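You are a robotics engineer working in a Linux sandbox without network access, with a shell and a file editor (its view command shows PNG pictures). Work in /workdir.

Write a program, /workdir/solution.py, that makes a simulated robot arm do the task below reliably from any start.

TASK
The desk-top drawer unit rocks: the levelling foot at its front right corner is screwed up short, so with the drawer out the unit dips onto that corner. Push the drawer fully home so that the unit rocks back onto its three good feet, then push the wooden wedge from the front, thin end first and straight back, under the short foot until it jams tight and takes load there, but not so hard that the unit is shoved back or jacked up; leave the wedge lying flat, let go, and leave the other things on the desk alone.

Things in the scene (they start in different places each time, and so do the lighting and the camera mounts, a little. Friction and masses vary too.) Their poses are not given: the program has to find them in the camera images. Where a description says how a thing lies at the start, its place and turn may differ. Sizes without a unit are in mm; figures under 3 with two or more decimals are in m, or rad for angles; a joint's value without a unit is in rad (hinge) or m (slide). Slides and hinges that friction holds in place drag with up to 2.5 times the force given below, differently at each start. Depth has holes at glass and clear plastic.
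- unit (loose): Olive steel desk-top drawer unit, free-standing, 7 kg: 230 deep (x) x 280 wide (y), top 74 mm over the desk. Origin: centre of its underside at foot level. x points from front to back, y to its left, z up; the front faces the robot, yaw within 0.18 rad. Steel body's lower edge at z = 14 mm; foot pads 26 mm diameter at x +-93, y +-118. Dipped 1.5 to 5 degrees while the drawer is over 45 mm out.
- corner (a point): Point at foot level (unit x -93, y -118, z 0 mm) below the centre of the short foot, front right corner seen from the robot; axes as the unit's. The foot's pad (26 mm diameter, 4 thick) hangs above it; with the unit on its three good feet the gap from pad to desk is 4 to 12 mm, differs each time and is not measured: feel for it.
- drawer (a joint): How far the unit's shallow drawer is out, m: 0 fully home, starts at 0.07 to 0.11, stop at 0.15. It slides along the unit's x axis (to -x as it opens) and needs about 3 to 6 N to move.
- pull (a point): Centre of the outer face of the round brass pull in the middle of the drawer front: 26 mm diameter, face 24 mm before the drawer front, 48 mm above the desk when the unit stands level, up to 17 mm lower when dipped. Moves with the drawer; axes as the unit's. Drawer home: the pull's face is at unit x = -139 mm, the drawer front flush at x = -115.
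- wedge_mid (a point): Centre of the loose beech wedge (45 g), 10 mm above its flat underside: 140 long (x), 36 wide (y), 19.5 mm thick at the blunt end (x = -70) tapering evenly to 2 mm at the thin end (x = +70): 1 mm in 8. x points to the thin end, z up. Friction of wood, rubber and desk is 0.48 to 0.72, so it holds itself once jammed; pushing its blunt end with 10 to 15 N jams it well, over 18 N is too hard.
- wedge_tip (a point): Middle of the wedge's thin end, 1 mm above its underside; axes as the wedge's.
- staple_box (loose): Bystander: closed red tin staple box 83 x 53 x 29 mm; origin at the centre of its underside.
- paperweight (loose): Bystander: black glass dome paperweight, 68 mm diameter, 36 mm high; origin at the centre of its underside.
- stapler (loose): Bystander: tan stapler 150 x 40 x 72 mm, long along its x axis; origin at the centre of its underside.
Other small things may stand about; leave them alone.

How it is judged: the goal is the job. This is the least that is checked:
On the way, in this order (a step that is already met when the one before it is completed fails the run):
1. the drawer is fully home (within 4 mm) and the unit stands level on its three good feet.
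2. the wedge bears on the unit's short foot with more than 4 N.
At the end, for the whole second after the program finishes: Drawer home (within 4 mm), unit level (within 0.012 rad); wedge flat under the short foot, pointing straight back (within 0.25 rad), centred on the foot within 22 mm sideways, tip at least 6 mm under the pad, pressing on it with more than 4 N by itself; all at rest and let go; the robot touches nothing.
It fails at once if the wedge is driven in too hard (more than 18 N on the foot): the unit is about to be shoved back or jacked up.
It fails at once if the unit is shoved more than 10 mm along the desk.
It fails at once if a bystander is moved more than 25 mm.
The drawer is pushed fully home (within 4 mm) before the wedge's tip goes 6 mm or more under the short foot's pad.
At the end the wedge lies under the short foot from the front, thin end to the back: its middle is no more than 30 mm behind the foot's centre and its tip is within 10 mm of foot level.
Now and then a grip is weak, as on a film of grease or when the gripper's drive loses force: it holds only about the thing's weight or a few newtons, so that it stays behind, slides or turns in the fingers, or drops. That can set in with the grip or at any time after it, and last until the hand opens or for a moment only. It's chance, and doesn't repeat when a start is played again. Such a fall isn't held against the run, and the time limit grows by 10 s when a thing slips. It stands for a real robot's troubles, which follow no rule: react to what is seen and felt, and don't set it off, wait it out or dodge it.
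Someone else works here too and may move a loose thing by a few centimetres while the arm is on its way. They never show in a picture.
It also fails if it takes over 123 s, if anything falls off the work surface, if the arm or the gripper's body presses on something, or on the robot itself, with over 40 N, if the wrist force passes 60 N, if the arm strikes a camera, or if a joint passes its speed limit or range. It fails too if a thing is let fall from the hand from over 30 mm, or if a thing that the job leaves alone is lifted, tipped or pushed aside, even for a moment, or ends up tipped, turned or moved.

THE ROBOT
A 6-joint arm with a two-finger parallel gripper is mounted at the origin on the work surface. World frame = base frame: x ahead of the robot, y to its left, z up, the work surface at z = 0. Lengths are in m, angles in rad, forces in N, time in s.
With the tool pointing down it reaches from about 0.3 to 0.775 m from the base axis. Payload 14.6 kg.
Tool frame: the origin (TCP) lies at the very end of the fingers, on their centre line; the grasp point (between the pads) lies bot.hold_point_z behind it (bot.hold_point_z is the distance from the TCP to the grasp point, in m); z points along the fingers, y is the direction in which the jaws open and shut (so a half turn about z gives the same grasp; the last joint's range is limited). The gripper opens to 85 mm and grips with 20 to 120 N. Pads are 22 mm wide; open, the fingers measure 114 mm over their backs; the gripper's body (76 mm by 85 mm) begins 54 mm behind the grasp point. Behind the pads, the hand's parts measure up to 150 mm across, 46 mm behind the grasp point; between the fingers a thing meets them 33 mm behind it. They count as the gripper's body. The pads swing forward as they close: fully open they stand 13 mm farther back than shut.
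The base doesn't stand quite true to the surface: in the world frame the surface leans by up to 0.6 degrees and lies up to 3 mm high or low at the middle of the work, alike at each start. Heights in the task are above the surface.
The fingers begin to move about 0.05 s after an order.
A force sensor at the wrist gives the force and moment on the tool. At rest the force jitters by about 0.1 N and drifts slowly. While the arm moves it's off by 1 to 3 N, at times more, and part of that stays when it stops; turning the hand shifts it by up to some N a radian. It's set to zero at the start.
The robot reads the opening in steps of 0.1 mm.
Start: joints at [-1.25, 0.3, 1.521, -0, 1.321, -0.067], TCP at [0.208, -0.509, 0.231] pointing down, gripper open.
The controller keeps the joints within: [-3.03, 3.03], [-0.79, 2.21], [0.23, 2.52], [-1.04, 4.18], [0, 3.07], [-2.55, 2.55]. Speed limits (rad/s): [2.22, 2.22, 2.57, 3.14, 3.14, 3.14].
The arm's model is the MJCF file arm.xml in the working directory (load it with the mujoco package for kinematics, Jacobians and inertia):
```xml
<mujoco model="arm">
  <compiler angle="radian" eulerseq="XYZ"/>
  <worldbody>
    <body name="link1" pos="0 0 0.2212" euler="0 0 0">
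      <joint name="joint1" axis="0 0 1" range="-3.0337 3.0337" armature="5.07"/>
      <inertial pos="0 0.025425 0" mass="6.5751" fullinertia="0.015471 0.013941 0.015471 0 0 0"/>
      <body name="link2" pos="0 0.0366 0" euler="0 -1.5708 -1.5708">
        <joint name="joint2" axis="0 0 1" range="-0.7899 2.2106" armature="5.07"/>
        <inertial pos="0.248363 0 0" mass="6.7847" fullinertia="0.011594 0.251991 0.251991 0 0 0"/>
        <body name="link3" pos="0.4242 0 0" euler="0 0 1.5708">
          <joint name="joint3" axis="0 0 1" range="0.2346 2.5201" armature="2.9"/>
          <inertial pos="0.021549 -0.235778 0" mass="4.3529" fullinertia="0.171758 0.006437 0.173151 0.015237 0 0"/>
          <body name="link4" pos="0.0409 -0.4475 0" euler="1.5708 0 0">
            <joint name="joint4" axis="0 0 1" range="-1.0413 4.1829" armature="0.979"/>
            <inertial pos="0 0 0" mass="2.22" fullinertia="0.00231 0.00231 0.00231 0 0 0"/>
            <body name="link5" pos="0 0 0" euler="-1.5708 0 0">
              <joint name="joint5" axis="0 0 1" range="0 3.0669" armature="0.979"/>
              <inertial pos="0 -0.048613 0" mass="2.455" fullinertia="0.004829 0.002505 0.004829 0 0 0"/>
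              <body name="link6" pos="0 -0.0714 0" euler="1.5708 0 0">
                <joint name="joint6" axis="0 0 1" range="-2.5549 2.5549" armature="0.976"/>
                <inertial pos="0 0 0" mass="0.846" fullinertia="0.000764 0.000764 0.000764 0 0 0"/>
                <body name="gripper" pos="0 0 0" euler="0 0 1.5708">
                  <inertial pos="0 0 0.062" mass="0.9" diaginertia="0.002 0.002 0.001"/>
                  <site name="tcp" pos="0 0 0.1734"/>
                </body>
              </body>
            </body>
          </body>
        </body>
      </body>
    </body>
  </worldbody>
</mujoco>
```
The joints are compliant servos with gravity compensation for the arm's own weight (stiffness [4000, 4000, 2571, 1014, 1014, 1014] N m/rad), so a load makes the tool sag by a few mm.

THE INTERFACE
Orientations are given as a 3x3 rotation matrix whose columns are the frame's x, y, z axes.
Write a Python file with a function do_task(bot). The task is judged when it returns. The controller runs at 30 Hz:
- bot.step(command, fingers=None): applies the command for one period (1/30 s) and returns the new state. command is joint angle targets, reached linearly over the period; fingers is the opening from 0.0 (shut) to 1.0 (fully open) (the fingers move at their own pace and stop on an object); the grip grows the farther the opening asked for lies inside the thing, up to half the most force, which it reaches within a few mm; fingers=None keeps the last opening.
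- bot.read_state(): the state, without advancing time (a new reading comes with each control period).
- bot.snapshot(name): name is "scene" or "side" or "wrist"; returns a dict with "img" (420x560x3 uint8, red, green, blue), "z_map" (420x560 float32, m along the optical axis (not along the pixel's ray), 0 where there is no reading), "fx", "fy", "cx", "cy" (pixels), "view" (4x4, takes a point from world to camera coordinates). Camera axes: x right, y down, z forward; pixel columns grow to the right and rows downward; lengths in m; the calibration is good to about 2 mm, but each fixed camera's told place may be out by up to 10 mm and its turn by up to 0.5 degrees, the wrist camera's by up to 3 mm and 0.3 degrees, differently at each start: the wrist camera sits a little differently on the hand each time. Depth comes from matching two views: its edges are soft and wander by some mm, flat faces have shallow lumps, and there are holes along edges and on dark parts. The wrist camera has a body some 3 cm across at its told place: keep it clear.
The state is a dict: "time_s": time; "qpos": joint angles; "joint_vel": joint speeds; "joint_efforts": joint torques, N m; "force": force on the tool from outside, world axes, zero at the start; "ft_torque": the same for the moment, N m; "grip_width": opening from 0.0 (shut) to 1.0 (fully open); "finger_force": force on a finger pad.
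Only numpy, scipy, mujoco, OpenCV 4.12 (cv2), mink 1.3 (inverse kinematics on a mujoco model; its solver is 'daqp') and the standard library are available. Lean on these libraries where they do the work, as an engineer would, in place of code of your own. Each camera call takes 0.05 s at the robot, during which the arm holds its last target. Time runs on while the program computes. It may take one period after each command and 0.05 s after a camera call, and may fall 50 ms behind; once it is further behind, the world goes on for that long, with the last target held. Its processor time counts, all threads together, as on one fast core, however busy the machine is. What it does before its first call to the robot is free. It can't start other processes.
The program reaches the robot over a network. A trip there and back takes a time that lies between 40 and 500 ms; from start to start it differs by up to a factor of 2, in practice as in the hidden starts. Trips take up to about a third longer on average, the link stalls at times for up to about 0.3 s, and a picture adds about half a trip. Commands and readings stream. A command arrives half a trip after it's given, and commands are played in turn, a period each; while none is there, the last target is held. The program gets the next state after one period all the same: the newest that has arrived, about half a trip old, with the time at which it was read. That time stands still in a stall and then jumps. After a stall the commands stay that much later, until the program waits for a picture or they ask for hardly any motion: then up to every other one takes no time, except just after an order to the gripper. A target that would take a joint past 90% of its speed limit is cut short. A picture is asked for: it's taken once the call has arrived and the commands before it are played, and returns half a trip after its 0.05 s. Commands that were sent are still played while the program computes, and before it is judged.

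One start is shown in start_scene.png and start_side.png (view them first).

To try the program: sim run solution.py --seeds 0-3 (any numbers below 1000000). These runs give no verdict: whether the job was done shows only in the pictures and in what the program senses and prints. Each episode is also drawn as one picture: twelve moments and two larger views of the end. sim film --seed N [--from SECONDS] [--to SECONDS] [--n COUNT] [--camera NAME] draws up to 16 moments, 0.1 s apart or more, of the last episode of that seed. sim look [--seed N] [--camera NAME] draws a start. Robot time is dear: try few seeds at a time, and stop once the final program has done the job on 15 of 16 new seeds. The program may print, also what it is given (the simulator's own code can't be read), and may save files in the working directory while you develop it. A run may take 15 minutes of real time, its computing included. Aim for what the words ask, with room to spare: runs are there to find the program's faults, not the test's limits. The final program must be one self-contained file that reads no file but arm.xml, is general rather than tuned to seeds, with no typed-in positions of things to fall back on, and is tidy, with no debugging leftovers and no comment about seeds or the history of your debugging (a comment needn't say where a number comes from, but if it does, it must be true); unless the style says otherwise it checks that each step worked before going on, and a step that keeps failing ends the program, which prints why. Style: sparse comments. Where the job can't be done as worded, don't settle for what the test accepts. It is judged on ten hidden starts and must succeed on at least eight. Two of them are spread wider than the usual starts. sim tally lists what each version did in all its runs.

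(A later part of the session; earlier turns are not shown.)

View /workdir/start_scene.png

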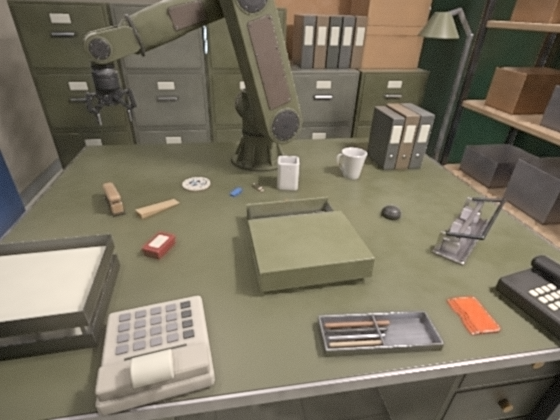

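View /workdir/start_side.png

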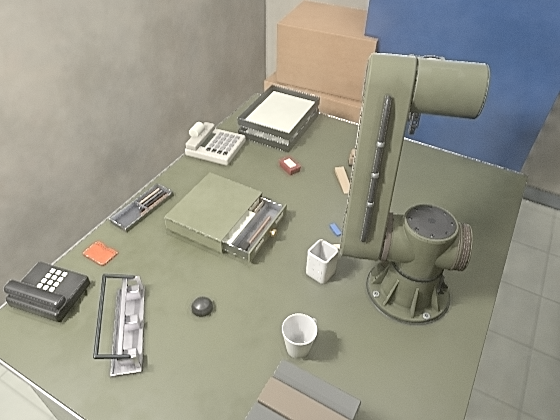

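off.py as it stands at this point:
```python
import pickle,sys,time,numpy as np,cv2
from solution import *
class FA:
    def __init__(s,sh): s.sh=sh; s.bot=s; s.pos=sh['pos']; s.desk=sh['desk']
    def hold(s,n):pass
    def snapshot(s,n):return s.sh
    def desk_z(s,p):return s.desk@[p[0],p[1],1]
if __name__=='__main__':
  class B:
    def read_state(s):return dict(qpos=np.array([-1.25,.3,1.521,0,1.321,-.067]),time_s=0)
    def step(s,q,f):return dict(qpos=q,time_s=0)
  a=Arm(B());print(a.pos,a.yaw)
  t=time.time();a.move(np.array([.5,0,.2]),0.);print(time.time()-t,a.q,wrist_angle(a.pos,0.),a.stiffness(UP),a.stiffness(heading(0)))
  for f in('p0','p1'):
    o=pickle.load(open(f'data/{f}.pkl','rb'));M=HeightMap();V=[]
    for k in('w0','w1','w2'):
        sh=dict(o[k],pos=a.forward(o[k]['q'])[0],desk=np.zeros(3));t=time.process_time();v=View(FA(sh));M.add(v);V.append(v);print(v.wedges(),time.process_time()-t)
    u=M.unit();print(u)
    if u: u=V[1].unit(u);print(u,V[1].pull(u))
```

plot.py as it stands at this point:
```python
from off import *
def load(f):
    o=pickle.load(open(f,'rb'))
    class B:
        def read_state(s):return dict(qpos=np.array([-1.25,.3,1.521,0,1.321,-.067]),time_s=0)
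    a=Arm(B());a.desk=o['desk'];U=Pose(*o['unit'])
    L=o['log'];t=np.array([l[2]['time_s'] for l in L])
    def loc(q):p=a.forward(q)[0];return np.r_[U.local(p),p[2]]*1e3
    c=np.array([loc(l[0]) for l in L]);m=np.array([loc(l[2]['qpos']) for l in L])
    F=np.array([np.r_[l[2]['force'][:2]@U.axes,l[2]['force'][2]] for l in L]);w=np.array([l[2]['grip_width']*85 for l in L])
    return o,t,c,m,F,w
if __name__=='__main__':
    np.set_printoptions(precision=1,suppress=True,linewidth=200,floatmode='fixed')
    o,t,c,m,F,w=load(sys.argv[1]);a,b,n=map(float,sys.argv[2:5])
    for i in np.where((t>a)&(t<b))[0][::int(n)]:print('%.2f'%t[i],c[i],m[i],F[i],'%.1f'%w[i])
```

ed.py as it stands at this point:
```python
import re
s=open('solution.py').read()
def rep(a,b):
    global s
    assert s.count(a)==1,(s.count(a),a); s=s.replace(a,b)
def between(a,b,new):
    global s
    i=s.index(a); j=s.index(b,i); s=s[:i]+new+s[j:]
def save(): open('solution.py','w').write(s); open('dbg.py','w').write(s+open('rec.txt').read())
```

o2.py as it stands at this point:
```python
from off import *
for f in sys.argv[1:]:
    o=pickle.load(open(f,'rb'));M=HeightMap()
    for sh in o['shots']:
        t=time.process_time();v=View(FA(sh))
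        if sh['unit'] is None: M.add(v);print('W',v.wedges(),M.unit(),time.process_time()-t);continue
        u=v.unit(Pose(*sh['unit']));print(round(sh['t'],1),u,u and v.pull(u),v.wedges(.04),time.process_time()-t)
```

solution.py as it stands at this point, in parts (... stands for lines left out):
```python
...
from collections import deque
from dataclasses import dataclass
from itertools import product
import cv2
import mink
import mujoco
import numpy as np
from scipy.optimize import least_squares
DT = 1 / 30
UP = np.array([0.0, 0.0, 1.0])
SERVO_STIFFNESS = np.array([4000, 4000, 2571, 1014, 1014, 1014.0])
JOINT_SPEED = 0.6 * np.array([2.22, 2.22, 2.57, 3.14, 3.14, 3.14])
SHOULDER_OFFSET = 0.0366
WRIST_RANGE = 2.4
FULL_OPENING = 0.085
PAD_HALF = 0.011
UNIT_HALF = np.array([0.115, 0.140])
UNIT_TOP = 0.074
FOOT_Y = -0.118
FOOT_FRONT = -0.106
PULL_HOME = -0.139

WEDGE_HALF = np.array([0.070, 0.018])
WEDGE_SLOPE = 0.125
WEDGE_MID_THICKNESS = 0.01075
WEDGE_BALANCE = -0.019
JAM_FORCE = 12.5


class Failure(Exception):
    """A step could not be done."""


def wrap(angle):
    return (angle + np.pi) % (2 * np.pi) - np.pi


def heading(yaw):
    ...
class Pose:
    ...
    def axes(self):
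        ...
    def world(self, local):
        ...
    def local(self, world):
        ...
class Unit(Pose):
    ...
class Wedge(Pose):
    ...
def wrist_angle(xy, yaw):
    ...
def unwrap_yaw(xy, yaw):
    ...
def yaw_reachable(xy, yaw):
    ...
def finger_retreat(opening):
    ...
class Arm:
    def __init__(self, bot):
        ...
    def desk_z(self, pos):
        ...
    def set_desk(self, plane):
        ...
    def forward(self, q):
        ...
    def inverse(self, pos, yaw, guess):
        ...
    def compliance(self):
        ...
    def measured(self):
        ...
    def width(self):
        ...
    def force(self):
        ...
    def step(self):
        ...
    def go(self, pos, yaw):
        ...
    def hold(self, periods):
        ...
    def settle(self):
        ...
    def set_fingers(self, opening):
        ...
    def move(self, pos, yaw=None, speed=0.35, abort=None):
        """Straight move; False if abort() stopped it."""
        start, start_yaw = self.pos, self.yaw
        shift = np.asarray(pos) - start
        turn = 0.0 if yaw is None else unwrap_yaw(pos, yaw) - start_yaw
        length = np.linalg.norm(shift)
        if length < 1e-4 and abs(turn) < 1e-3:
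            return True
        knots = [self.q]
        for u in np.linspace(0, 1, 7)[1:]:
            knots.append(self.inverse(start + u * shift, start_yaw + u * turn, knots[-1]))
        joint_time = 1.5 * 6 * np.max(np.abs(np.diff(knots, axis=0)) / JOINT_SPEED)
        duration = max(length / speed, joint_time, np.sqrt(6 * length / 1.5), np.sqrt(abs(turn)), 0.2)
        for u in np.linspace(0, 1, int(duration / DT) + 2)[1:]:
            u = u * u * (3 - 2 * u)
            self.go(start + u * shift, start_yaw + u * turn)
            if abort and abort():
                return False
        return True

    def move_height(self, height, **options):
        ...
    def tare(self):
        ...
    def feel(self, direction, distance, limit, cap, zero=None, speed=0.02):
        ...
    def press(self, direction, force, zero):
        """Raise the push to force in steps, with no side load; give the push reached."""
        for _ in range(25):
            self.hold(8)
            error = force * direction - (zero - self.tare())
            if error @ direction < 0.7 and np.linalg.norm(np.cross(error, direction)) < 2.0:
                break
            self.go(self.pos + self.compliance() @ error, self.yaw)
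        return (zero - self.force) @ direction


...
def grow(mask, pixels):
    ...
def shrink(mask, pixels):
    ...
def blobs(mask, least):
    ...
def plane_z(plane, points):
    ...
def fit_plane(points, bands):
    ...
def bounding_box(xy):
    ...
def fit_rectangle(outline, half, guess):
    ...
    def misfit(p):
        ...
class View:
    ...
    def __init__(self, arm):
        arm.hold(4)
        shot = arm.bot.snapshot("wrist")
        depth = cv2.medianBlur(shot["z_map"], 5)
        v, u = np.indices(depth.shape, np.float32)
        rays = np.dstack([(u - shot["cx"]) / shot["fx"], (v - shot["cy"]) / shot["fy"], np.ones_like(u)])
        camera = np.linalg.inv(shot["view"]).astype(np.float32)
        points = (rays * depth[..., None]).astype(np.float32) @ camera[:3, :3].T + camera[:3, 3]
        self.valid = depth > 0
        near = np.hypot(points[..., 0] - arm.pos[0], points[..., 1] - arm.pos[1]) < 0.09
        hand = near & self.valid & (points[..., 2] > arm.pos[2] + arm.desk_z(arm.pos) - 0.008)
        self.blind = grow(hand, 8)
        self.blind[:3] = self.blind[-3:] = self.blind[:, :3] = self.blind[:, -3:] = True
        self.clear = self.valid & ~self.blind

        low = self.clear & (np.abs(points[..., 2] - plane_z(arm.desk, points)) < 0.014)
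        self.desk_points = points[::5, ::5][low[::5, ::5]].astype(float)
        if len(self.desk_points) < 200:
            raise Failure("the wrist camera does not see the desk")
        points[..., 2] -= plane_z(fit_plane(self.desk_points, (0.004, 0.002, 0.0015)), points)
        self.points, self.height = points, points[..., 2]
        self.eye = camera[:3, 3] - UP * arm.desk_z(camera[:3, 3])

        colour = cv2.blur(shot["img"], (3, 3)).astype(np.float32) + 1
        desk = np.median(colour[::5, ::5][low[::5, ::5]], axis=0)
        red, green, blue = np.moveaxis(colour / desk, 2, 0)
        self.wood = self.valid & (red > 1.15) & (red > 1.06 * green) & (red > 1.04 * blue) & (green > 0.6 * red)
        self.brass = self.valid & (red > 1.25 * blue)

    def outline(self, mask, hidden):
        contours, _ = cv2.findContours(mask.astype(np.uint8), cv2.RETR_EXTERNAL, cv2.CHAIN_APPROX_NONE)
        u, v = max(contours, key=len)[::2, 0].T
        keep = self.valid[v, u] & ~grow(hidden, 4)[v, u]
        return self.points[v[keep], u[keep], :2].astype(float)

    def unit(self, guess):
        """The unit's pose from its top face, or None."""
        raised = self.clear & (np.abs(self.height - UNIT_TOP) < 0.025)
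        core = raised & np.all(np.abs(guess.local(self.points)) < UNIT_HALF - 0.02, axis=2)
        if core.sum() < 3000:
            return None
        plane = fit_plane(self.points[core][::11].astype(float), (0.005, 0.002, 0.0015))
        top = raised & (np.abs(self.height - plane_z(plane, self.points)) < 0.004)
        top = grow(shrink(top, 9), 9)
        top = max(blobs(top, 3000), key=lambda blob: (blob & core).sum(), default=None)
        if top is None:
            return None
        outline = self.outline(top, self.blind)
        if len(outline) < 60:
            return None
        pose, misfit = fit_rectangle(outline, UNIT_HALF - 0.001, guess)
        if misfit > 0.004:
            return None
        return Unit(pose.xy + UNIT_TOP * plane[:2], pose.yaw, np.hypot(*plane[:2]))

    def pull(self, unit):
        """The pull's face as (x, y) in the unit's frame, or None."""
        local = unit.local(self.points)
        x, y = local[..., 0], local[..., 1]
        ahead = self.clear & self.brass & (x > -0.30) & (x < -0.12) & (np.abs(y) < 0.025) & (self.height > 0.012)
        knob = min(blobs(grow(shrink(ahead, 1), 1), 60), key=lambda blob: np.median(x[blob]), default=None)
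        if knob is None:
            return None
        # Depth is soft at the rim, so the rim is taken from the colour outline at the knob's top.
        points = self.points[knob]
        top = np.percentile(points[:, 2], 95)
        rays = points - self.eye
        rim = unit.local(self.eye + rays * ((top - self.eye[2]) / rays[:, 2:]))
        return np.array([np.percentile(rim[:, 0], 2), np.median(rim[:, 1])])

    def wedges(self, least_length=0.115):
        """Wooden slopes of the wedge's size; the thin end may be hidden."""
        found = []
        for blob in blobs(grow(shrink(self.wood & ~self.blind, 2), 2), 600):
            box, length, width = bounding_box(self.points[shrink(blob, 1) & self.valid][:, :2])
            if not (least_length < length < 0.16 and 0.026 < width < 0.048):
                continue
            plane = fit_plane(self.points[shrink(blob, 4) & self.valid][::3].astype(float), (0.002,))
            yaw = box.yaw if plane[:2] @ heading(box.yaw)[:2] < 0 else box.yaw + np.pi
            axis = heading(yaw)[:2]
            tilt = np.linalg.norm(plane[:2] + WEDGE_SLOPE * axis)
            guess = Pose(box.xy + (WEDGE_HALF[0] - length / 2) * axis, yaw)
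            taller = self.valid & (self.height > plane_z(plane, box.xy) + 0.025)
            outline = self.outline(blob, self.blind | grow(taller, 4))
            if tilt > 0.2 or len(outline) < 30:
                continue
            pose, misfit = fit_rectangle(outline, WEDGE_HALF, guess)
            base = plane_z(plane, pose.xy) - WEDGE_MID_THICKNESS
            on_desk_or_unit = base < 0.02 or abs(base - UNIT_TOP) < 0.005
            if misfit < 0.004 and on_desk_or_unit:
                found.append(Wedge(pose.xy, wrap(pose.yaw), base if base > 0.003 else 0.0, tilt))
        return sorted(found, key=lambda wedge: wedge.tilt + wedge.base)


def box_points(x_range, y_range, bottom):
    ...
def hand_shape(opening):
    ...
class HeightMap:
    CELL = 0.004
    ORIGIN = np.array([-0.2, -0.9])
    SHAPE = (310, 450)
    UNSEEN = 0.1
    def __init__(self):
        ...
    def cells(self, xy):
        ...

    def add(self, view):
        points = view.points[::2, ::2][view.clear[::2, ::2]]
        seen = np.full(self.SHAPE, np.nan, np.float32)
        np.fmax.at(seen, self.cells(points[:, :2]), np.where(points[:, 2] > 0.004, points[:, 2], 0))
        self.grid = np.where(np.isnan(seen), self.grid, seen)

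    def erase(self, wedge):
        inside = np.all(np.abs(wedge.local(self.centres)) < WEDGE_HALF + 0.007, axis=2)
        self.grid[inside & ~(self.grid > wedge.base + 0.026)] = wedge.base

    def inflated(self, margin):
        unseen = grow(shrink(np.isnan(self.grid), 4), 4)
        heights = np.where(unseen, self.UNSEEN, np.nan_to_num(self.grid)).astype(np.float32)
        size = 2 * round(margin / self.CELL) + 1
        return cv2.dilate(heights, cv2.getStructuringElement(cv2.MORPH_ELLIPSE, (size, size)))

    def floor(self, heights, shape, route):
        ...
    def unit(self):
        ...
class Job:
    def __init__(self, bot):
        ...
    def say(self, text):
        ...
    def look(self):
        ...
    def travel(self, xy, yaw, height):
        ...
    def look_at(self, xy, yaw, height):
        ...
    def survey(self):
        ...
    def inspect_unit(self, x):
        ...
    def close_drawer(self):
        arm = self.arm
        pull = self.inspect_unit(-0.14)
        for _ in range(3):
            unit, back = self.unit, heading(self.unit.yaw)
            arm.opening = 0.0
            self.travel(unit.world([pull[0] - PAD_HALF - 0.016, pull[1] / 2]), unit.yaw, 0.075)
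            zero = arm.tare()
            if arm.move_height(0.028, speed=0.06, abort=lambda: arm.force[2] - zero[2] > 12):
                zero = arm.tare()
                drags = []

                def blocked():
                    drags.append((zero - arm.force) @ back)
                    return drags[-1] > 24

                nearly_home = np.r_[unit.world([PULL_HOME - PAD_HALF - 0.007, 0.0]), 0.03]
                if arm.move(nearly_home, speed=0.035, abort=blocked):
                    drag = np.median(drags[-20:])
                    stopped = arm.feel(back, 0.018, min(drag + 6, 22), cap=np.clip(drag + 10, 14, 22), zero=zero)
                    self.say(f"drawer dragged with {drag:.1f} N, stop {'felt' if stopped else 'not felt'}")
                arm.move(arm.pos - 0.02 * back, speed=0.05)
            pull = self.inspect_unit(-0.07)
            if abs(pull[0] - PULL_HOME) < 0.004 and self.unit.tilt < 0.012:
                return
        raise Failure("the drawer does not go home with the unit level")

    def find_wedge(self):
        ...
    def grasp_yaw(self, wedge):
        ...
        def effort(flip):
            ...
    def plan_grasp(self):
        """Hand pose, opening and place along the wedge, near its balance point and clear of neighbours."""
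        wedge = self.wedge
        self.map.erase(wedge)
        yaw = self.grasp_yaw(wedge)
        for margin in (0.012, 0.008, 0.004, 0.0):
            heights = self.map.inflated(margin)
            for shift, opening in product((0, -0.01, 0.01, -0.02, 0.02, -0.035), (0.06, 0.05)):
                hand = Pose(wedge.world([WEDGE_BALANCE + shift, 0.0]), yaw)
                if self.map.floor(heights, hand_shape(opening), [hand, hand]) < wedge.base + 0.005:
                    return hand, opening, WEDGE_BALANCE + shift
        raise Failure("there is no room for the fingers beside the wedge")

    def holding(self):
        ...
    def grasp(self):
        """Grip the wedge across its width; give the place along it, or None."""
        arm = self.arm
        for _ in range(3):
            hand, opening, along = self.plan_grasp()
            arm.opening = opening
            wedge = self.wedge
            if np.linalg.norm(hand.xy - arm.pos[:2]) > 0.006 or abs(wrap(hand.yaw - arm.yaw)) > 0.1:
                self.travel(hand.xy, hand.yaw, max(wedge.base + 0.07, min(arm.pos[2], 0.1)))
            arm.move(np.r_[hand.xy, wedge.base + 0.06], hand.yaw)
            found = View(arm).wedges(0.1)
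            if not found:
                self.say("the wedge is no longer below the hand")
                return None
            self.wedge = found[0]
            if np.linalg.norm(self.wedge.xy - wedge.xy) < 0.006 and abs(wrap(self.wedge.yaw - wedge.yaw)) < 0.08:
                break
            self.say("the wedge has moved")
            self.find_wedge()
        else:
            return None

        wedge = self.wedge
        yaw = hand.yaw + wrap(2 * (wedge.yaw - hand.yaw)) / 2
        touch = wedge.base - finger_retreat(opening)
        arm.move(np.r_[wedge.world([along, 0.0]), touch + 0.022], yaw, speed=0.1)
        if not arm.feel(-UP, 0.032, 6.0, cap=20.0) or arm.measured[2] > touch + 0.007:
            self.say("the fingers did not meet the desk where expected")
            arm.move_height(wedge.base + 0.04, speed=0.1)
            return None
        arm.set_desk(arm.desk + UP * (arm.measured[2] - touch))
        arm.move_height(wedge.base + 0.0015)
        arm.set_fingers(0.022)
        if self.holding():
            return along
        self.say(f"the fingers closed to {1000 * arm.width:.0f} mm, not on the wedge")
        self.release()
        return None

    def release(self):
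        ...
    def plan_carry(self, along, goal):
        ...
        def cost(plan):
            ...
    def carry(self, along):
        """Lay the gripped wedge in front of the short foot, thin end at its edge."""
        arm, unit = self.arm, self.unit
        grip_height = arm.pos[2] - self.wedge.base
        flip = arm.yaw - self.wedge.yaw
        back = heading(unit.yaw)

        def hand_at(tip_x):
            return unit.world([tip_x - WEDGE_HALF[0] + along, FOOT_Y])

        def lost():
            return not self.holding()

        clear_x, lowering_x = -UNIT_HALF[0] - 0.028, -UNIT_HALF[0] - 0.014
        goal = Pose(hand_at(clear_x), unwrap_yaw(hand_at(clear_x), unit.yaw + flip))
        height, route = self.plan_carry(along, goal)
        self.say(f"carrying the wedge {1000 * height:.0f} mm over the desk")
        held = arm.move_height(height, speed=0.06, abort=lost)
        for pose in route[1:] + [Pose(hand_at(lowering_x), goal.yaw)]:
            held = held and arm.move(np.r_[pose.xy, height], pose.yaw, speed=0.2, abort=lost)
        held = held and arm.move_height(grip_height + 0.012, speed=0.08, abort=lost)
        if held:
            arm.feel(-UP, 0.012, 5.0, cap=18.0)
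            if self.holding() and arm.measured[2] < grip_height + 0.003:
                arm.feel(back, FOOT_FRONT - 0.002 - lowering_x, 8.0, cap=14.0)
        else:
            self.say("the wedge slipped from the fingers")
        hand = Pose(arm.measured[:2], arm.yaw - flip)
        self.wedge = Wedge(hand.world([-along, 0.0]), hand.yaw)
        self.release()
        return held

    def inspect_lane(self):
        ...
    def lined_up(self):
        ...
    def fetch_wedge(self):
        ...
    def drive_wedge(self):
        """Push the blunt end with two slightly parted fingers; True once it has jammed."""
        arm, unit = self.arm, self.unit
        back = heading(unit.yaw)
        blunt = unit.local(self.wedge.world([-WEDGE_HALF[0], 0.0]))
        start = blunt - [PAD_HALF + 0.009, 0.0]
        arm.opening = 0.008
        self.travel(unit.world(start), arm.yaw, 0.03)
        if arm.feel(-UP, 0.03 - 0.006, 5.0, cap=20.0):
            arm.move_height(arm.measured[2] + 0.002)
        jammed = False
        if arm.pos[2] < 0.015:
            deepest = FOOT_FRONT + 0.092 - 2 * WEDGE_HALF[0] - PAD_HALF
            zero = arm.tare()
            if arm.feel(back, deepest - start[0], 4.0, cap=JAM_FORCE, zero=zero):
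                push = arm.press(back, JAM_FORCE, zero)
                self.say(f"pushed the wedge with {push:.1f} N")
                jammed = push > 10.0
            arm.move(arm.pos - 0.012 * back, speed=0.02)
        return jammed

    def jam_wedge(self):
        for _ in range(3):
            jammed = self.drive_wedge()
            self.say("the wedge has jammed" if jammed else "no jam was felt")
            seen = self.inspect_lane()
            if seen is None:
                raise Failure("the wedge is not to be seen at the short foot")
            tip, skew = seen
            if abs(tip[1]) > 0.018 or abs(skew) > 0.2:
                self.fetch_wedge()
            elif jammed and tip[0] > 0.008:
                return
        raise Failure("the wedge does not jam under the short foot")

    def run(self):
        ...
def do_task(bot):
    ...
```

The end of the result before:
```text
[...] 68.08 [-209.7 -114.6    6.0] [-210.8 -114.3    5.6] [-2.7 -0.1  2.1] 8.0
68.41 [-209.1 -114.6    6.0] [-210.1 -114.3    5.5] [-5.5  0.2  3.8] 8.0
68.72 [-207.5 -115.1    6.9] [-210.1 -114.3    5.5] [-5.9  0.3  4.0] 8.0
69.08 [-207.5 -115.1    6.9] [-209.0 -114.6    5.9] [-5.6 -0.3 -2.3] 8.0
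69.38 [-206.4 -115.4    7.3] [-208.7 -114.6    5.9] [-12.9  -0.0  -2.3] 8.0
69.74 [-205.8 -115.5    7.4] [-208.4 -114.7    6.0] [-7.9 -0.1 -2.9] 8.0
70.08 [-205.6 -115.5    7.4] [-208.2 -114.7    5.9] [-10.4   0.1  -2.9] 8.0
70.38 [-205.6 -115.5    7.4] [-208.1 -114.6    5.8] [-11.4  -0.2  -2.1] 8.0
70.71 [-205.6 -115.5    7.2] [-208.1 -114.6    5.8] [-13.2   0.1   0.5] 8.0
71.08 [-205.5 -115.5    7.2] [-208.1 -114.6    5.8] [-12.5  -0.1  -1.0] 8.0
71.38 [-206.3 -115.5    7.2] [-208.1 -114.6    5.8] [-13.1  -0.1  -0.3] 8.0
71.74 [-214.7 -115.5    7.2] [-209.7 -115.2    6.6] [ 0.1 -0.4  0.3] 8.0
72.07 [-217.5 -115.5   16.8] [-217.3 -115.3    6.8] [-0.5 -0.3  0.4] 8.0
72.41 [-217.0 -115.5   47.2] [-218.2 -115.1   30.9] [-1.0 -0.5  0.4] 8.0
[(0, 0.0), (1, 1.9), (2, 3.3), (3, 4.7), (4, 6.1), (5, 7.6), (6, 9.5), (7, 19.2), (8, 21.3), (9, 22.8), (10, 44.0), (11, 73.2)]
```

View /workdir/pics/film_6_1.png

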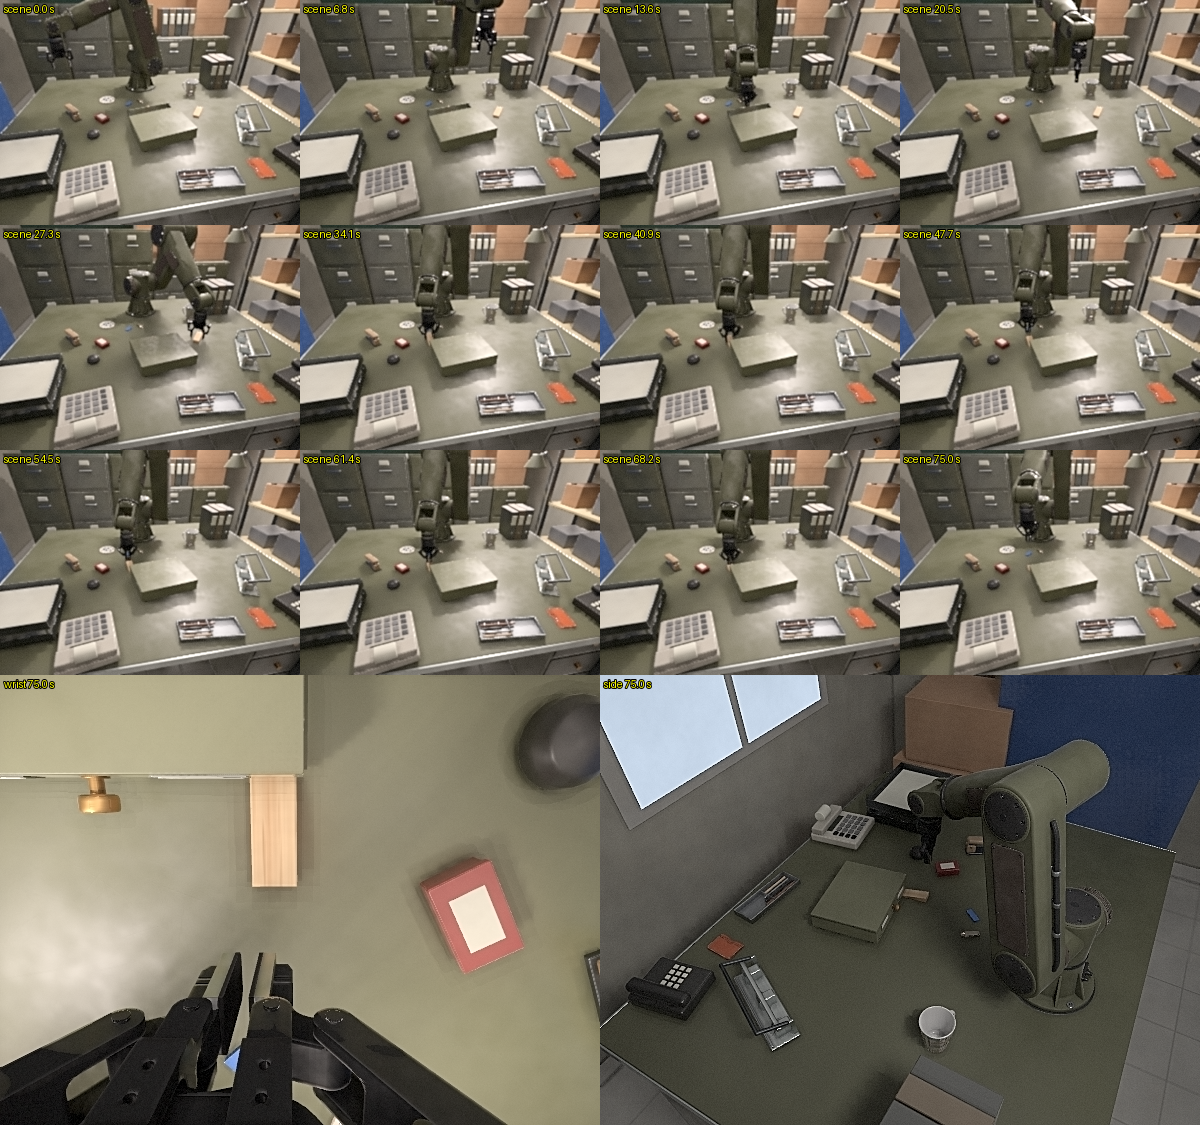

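```bash
cd /workdir; cat > o3.py <<'E'
from off import *
ims=[]
for f in sys.argv[2:]:
    o=pickle.load(open(f,'rb'));M=HeightMap()
    for sh in o['shots'][:int(sys.argv[1])]: M.add(View(FA(sh)))
    g=M.grid[60:290,60:380];h=cv2.applyColorMap(np.uint8(np.clip(np.nan_to_num(g)/.12,0,1)*255),cv2.COLORMAP_TURBO);h[np.isnan(g)]=255
    ims.append(cv2.resize(h[::-1,::-1],None,fx=2.6,fy=2.6,interpolation=0))
cv2.imwrite('pics/m.png',np.hstack(ims))
E
python o3.py 9 data/r05584.pkl data/r68794.pkl; python plot.py data/r68794.pkl 71 76 2
```

View /workdir/pics/m.png

```text
71.03 [-192.4 -116.1    6.0] [-193.6 -116.1    5.6] [-1.0 -5.7  0.2] 8.0
71.10 [-191.6 -116.1    6.0] [-193.2 -116.1    5.6] [-2.0 -5.7  0.0] 8.0
71.17 [-191.5 -116.1    6.0] [-193.2 -116.1    5.6] [-2.3 -5.5  0.3] 8.0
71.23 [-191.4 -116.1    6.0] [-192.8 -116.1    5.6] [-3.6 -5.8  0.7] 8.0
71.30 [-190.6 -116.1    6.0] [-191.9 -116.1    5.6] [-1.3 -5.7  0.0] 8.0
71.35 [-190.1 -116.1    6.0] [-191.7 -116.1    5.6] [-2.1 -5.8  0.4] 8.0
71.42 [-190.0 -116.1    6.0] [-191.7 -116.1    5.6] [-1.9 -5.7  0.2] 8.0
71.49 [-189.8 -116.1    6.0] [-191.2 -116.1    5.6] [-2.9 -5.8  0.9] 8.0
71.57 [-188.9 -116.1    6.0] [-190.4 -116.1    5.6] [-1.9 -5.6  0.3] 8.0
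71.62 [-188.6 -116.1    6.0] [-190.3 -116.1    5.6] [-2.2 -5.8  0.1] 8.0
71.69 [-188.5 -116.1    6.0] [-190.3 -116.1    5.6] [-2.6 -5.4  0.1] 8.0
71.77 [-188.3 -116.1    6.0] [-189.4 -116.1    5.6] [-2.0 -5.6  0.6] 8.0
71.82 [-187.2 -116.1    6.0] [-188.9 -116.1    5.6] [-2.2 -5.5 -0.1] 8.0
71.87 [-187.1 -116.1    6.0] [-188.8 -116.1    5.6] [-2.0 -5.9 -0.1] 8.0
71.95 [-187.1 -116.1    6.0] [-188.8 -116.1    5.6] [-2.1 -5.9  0.1] 8.0
72.03 [-186.4 -116.1    6.0] [-187.6 -116.1    5.6] [-0.8 -5.8  0.4] 8.0
72.10 [-185.7 -116.1    6.0] [-187.4 -116.1    5.6] [-1.9 -5.9 -0.1] 8.0
72.17 [-185.6 -116.1    6.0] [-187.4 -116.1    5.6] [-2.0 -5.4  0.2] 8.0
72.23 [-185.6 -116.1    6.0] [-186.9 -116.1    5.5] [-2.6 -5.3  0.5] 8.0
72.28 [-184.8 -116.1    6.0] [-186.1 -116.1    5.6] [-2.0 -5.5  0.1] 8.0
72.37 [-184.2 -116.1    6.0] [-185.9 -116.1    5.6] [-2.1 -5.8 -0.2] 8.0
72.42 [-184.2 -116.1    6.0] [-185.9 -116.1    5.6] [-1.9 -5.8 -0.1] 8.0
72.50 [-183.9 -116.1    6.0] [-185.2 -116.1    5.6] [-2.0 -5.5  0.5] 8.0
72.55 [-183.0 -116.1    6.0] [-184.6 -116.1    5.6] [-2.2 -5.7  0.4] 8.0
72.63 [-182.7 -116.1    6.0] [-184.5 -116.1    5.6] [-2.0 -5.9  0.3] 8.0
72.69 [-182.7 -116.1    6.0] [-184.4 -116.1    5.6] [-3.6 -5.5  0.7] 8.0
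72.75 [-182.4 -116.1    6.0] [-183.8 -116.1    5.5] [-4.6 -5.9  1.6] 8.0
72.83 [-181.8 -116.1    6.0] [-183.5 -116.1    5.5] [-5.3 -5.7  2.2] 8.0
72.90 [-181.7 -116.1    6.0] [-183.5 -116.1    5.5] [-5.5 -5.5  3.0] 8.0
72.97 [-181.7 -116.1    6.0] [-183.5 -116.1    5.5] [-7.0 -5.7  3.3] 8.0
73.03 [-181.7 -116.1    6.0] [-183.1 -116.1    5.5] [-8.7 -5.6  5.0] 8.0
73.10 [-181.7 -116.1    6.0] [-182.9 -116.1    5.5] [-8.0 -5.6  5.1] 8.0
73.16 [-181.7 -116.1    6.0] [-182.9 -116.1    5.5] [-8.4 -5.5  5.3] 8.0
73.23 [-181.7 -116.1    6.0] [-182.9 -116.1    5.5] [-8.3 -5.9  5.1] 8.0
73.29 [-181.7 -116.1    6.0] [-182.9 -116.1    5.5] [-7.9 -5.6  4.8] 8.0
73.37 [-181.7 -116.1    6.0] [-182.9 -116.1    5.5] [-7.9 -5.8  4.7] 8.0
73.42 [-180.0 -116.2    7.0] [-182.9 -116.1    5.5] [-8.0 -5.8  5.0] 8.0
73.50 [-180.0 -116.2    7.0] [-182.9 -116.1    5.5] [-8.1 -5.8  4.9] 8.0
73.56 [-180.0 -116.2    7.0] [-182.9 -116.1    5.5] [-8.2 -5.7  4.7] 8.0
73.63 [-180.0 -116.2    7.0] [-182.8 -116.1    5.6] [-12.1  -5.7  -0.6] 8.0
73.70 [-180.0 -116.2    7.0] [-181.9 -116.1    6.0] [-7.7 -5.3 -4.0] 8.0
73.76 [-180.0 -116.2    7.0] [-181.9 -116.1    5.8] [-7.5 -5.3 -3.2] 8.0
73.83 [-180.0 -116.2    7.0] [-181.9 -116.1    5.8] [-7.6 -5.3 -2.4] 8.0
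73.86 [-180.0 -116.2    7.0] [-181.9 -116.1    5.8] [-7.8 -5.3 -2.4] 8.0
73.96 [-179.0 -116.2    7.3] [-181.9 -116.1    5.8] [-7.9 -5.7 -2.2] 8.0
74.03 [-179.0 -116.2    7.3] [-181.9 -116.1    5.8] [-7.9 -5.5 -2.4] 8.0
74.07 [-179.0 -116.2    7.3] [-181.9 -116.1    5.8] [-7.9 -5.4 -2.3] 8.0
74.15 [-179.0 -116.2    7.3] [-181.5 -116.1    5.9] [-14.4  -5.8  -4.0] 8.0
74.23 [-179.0 -116.2    7.3] [-181.3 -116.1    5.8] [-9.0 -5.6 -4.4] 8.0
74.28 [-179.0 -116.2    7.3] [-181.3 -116.1    5.8] [-9.6 -5.5 -4.1] 8.0
74.33 [-179.0 -116.2    7.3] [-181.3 -116.1    5.8] [-9.3 -5.3 -4.0] 8.0
74.38 [-178.4 -116.2    7.4] [-181.3 -116.1    5.8] [-9.3 -5.7 -3.9] 8.0
74.38 [-178.4 -116.2    7.4] [-181.3 -116.1    5.8] [-9.3 -5.7 -3.9] 8.0
74.56 [-178.4 -116.2    7.4] [-181.3 -116.1    5.8] [-9.2 -5.5 -3.8] 8.0
74.62 [-178.4 -116.2    7.4] [-181.3 -116.1    5.8] [-9.2 -5.7 -4.0] 8.0
74.67 [-178.4 -116.2    7.4] [-181.2 -116.1    5.8] [-15.2  -5.4  -1.9] 8.0
74.77 [-178.4 -116.2    7.4] [-181.1 -116.1    5.8] [-12.3  -5.5  -1.9] 8.0
74.79 [-178.4 -116.2    7.4] [-181.1 -116.1    5.8] [-12.4  -5.3  -1.7] 8.0
74.86 [-178.1 -116.2    7.4] [-181.1 -116.1    5.8] [-12.1  -5.5  -2.1] 8.0
74.96 [-178.1 -116.2    7.4] [-181.1 -116.1    5.8] [-12.1  -5.5  -2.4] 8.0
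75.03 [-178.1 -116.2    7.4] [-181.1 -116.1    5.8] [-12.1  -5.5  -2.2] 8.0
75.10 [-178.1 -116.2    7.4] [-181.0 -116.1    5.8] [-15.3  -5.9   1.6] 8.0
75.16 [-178.1 -116.2    7.4] [-181.1 -116.1    5.8] [-13.7  -5.3  -0.9] 8.0
75.22 [-178.1 -116.2    7.4] [-181.0 -116.1    5.8] [-13.6  -5.4  -0.5] 8.0
75.29 [-178.1 -116.2    7.4] [-181.0 -116.1    5.8] [-13.8  -5.6  -0.8] 8.0
75.37 [-178.5 -116.2    7.4] [-181.1 -116.1    5.8] [-13.7  -5.6  -0.8] 8.0
75.42 [-179.5 -116.2    7.4] [-181.0 -116.1    5.8] [-13.8  -5.5  -1.1] 8.0
75.50 [-181.0 -116.2    7.4] [-181.1 -116.1    5.8] [-13.4  -5.6  -0.6] 8.0
75.53 [-182.7 -116.2    7.4] [-181.1 -116.1    5.8] [-10.7  -5.4  -2.9] 8.0
75.63 [-184.6 -116.2    7.4] [-181.3 -116.1    6.2] [-1.7 -5.8 -0.1] 8.0
75.69 [-186.5 -116.2    7.4] [-181.8 -116.2    6.6] [-1.7 -6.3  0.3] 8.0
75.73 [-188.1 -116.2    7.4] [-182.6 -116.2    6.8] [-1.8 -5.7  0.0] 8.0
75.82 [-189.3 -116.2    7.4] [-184.6 -116.2    6.9] [ 0.8 -5.6 -0.0] 8.0
75.86 [-190.1 -116.2    7.4] [-185.7 -116.2    7.0] [-1.1 -5.2  0.3] 8.0
75.93 [-190.1 -116.2    8.1] [-187.8 -116.2    7.0] [-2.0 -5.2  0.2] 8.0
```

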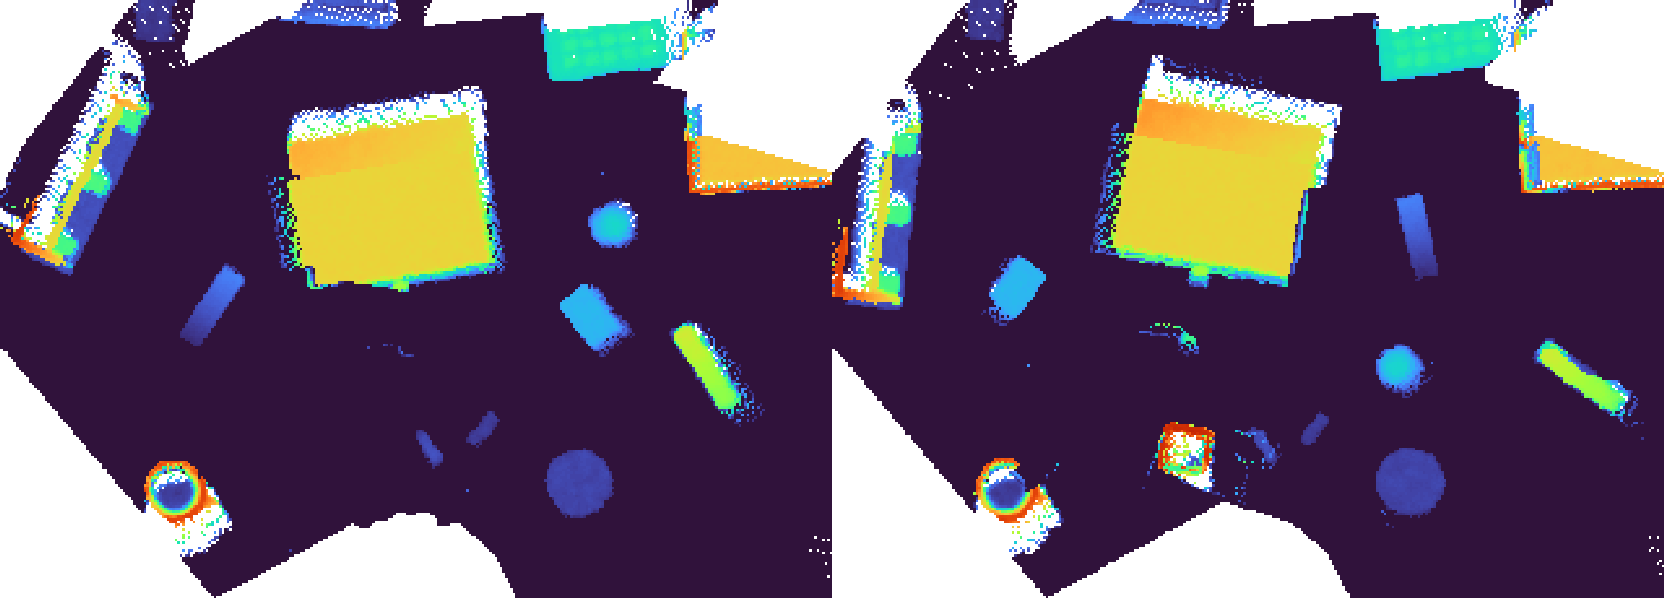

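```bash
cd /workdir; cat > e2.py <<'E'
from ed import *
rep("""        points = view.points[::2, ::2][view.clear[::2, ::2]]
""","""        # Soft depth edges trail off behind things, so only the locally highest points count.
        highest = cv2.dilate(np.where(view.valid, view.height, 0), np.ones((7, 7), np.uint8))
        points = view.points[view.clear & (view.height > highest - 0.005)][::2]
""")
between("    def erase(","    def inflated",'''    def erase(self, pose, half, base, top):
        """Flatten to base whatever lies below top within a rectangle."""
        inside = np.all(np.abs(pose.local(self.centres)) < half, axis=2)
        self.grid[inside & ~(self.grid > top)] = base

''')
rep("self.map.erase(wedge)","self.map.erase(wedge, WEDGE_HALF + 0.007, wedge.base, wedge.base + 0.026)")
rep("grow(hand, 8)","grow(hand, 11)")
rep("""                arm.move(arm.pos - 0.02 * back, speed=0.05)
""","""                arm.move(arm.pos - 0.02 * back, speed=0.05)
                swept = Pose(unit.world([(pull[0] + PULL_HOME) / 2 - 0.005, 0.0]), unit.yaw)
                self.map.erase(swept, [(PULL_HOME - pull[0]) / 2 + 0.005, UNIT_HALF[1]], 0.0, UNIT_TOP + 0.01)
""")
rep("""            self.hold(8)
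            error =""","""            error =""")
rep("""            self.go(self.pos + self.compliance() @ error, self.yaw)
""","""            self.move(self.pos + self.compliance() @ error)
            self.hold(8)
""")
rep("""        for _ in range(25):
            error""","""        self.hold(8)
        for _ in range(15):
            error""")
rep("length < 1e-4 and","length < 2e-5 and")
rep("""        return self.points[v[keep], u[keep], :2].astype(float)
""","""        return self.points[v[keep], u[keep]].astype(float)

    def onto(self, plane, points):
        \"\"\"Slide points along their lines of sight onto a plane.\"\"\"
        above = self.eye[2] - plane_z(plane, self.eye)
        share = above / (above - points[:, 2] + plane_z(plane, points))
        return self.eye + (points - self.eye) * share[:, None]
""")
rep("fit_rectangle(outline, UNIT_HALF","fit_rectangle(outline[:, :2], UNIT_HALF")
rep("""        rays = points - self.eye
        rim = unit.local(self.eye + rays * ((top - self.eye[2]) / rays[:, 2:]))
""","""        rim = unit.local(self.onto([0.0, 0.0, top], points))
""")
rep("""            pose, misfit = fit_rectangle(outline, WEDGE_HALF, guess)
""","""            # Far edges are truer on the top face's plane, side faces in view at their own depth.
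            raw, flat = outline[:, :2], self.onto(plane, outline)[:, :2]
            outside = [np.max(np.abs(guess.local(xy)) - WEDGE_HALF, axis=1, keepdims=True) for xy in (raw, flat)]
            pose, misfit = fit_rectangle(np.where(outside[0] < outside[1], raw, flat), WEDGE_HALF, guess)
""")
rep("""        if not arm.feel(-UP, 0.032, 6.0, cap=20.0) or arm.measured[2] > touch + 0.007:
""","""        early = arm.feel(-UP, 0.017, 6.0, cap=34.0)
        touched = early or arm.feel(-UP, 0.014, 6.0, cap=18.0)
        if not touched or arm.measured[2] > touch + 0.007:
""")
rep("grip_height + 0.012, speed=0.08","grip_height + 0.009, speed=0.08")
rep("arm.feel(-UP, 0.012, 5.0, cap=18.0)","arm.feel(-UP, 0.009, 5.0, cap=28.0)")
rep("lowering_x, 8.0, cap=14.0)","lowering_x, 9.0, cap=22.0)")
between("        start = blunt - [PAD","    def jam_wedge",'''        start = blunt - [PAD_HALF + 0.008, 0.0]
        arm.opening = 0.008
        self.travel(unit.world(start), arm.yaw, 0.023)
        if arm.feel(-UP, 0.017, 5.0, cap=34.0):
            arm.move_height(arm.measured[2] + 0.002)
        if arm.pos[2] > 0.015:
            self.say("something is in the way behind the wedge")
            return False

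        def run_to(depth):
            return FOOT_FRONT + depth - 2 * WEDGE_HALF[0] - PAD_HALF - unit.local(arm.pos)[0]

        zero = arm.tare()
        free_run = max(run_to(FREE_DEPTH), 0.0)
        arm.move(arm.pos + free_run * back, speed=0.015, abort=lambda: (zero - arm.force) @ back > 4.0)
        push = 0.0
        if arm.feel(back, run_to(FULL_DEPTH), 3.5, cap=18.0, zero=zero):
            push = arm.press(back, JAM_FORCE, zero)
            self.say(f"pushed the wedge with {push:.1f} N")
        arm.move(arm.pos - 0.012 * back, speed=0.02)
        return push > 10.0

''')
rep("JAM_FORCE = 12.5\n","JAM_FORCE = 12.5\n# Depths of the tip past the pad's front edge: short of any jam, and beyond every jam.\nFREE_DEPTH = 0.007\nFULL_DEPTH = 0.095\n")
save()
E
python e2.py; python o3.py 9 data/r05584.pkl data/r68794.pkl; python o2.py data/r05584.pkl | tail -4;  sim run dbg.py --seeds 2-5
```

View /workdir/pics/m.png

```text
21.3 None None [Wedge(xy=array([0.48111137, 0.29917544]), yaw=np.float64(2.548154914348512), base=0.0, tilt=np.float64(0.0038582743909806616))] 0.036311986999999935
22.8 None None [Wedge(xy=array([0.48126487, 0.299584  ]), yaw=np.float64(2.551305732425069), base=0.0, tilt=np.float64(0.0023045879733322836))] 0.04099805000000001
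44.0 Unit(xy=array([0.65075886, 0.02653504]), yaw=np.float64(0.16219624795108337), tilt=np.float64(0.0017240687273861943)) [-0.13789796 -0.00547516] [Wedge(xy=array([ 0.4947276, -0.1154818]), yaw=np.float64(0.16470918314016458), base=0.0, tilt=np.float64(0.0010566413567608293))] 0.05114988399999998
73.2 Unit(xy=array([0.65091561, 0.0263995 ]), yaw=np.float64(0.161404451442685), tilt=np.float64(0.0013256036529275953)) [-0.13769829 -0.00565998] [Wedge(xy=array([ 0.54153335, -0.10804205]), yaw=np.float64(0.16376731762559693), base=0.0, tilt=np.float64(0.0030711364390978895))] 0.048044237000000045
seed 2: ran (69.18 s)
  peaks (forces smoothed over 0.04 s; joint_speed as a share of its limit): {'wrist_N': 24.98, 'joint_speed': 0.59}; upsets: ['wedge was moved 19 mm at 23.4 s']
  printed:
     10.3 s: drawer 98.1 mm out, unit tilted 0.065 rad
     19.5 s: drawer dragged with 3.7 N, stop felt
     21.5 s: drawer 0.4 mm out, unit tilted 0.000 rad
     30.1 s: carrying the wedge 58 mm over the desk
     43.1 s: wedge tip -2.9 mm past the pad's edge, -0.3 mm aside, skew -0.002 rad, tilt 0.002 rad
     65.4 s: pushed the wedge with 12.1 N
     66.0 s: the wedge has jammed
     67.3 s: wedge tip 67.1 mm past the pad's edge, 2.3 mm aside, skew 0.022 rad, tilt 0.006 rad
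     67.3 s: done
    data/r00000.pkl
seed 3: ran (60.21 s, 0.07 s of it while the program computed)
  peaks (forces smoothed over 0.04 s; joint_speed as a share of its limit): {'wrist_N': 30.2, 'joint_speed': 0.57}; upsets: ['wedge was moved 25 mm at 20.6 s']
  printed:
      9.6 s: drawer 75.3 mm out, unit tilted 0.050 rad
     17.1 s: drawer dragged with 6.8 N, stop felt
     19.1 s: drawer -0.3 mm out, unit tilted 0.000 rad
     28.5 s: carrying the wedge 61 mm over the desk
     40.5 s: wedge tip -1.3 mm past the pad's edge, 1.0 mm aside, skew 0.008 rad, tilt 0.006 rad
     56.2 s: pushed the wedge with 11.8 N
     56.8 s: the wedge has jammed
     58.3 s: wedge tip 48.1 mm past the pad's edge, 0.4 mm aside, skew 0.007 rad, tilt 0.008 rad
     58.3 s: done
    data/r27906.pkl
seed 4: ran (62.88 s)
  peaks (forces smoothed over 0.04 s; joint_speed as a share of its limit): {'wrist_N': 27.54, 'joint_speed': 0.59}
  printed:
     10.2 s: drawer 93.8 mm out, unit tilted 0.047 rad
     18.5 s: drawer dragged with 6.2 N, stop felt
     20.5 s: drawer -1.2 mm out, unit tilted 0.000 rad
     29.6 s: carrying the wedge 60 mm over the desk
     41.8 s: wedge tip -0.0 mm past the pad's edge, 1.0 mm aside, skew 0.000 rad, tilt 0.003 rad
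     59.1 s: pushed the wedge with 12.0 N
     59.8 s: the wedge has jammed
     61.0 s: wedge tip 43.5 mm past the pad's edge, 0.9 mm aside, skew -0.002 rad, tilt 0.002 rad
     61.0 s: done
    data/r00000.pkl
seed 5: ran (59.5 s, 0.06 s of it while the program computed)
  peaks (forces smoothed over 0.04 s; joint_speed as a share of its limit): {'wrist_N': 24.83, 'joint_speed': 0.66}
  printed:
     10.2 s: drawer 74.4 mm out, unit tilted 0.044 rad
     17.6 s: drawer dragged with 4.3 N, stop felt
     19.6 s: drawer -0.4 mm out, unit tilted 0.000 rad
     28.8 s: carrying the wedge 62 mm over the desk
     38.0 s: wedge tip -20.4 mm past the pad's edge, 0.6 mm aside, skew 0.006 rad, tilt 0.001 rad
     55.7 s: pushed the wedge with 12.2 N
     56.3 s: the wedge has jammed
     57.6 s: wedge tip 42.7 mm past the pad's edge, -0.8 mm aside, skew 0.004 rad, tilt 0.004 rad
     57.6 s: done
    data/r38087.pkl
seed 2 drawn, picture: /workdir/pics/film_10_2.png
seed 3 drawn, picture: /workdir/pics/film_10_3.png
seed 4 drawn, picture: /workdir/pics/film_10_4.png
seed 5 drawn, picture: /workdir/pics/film_10_5.png
4 run
```

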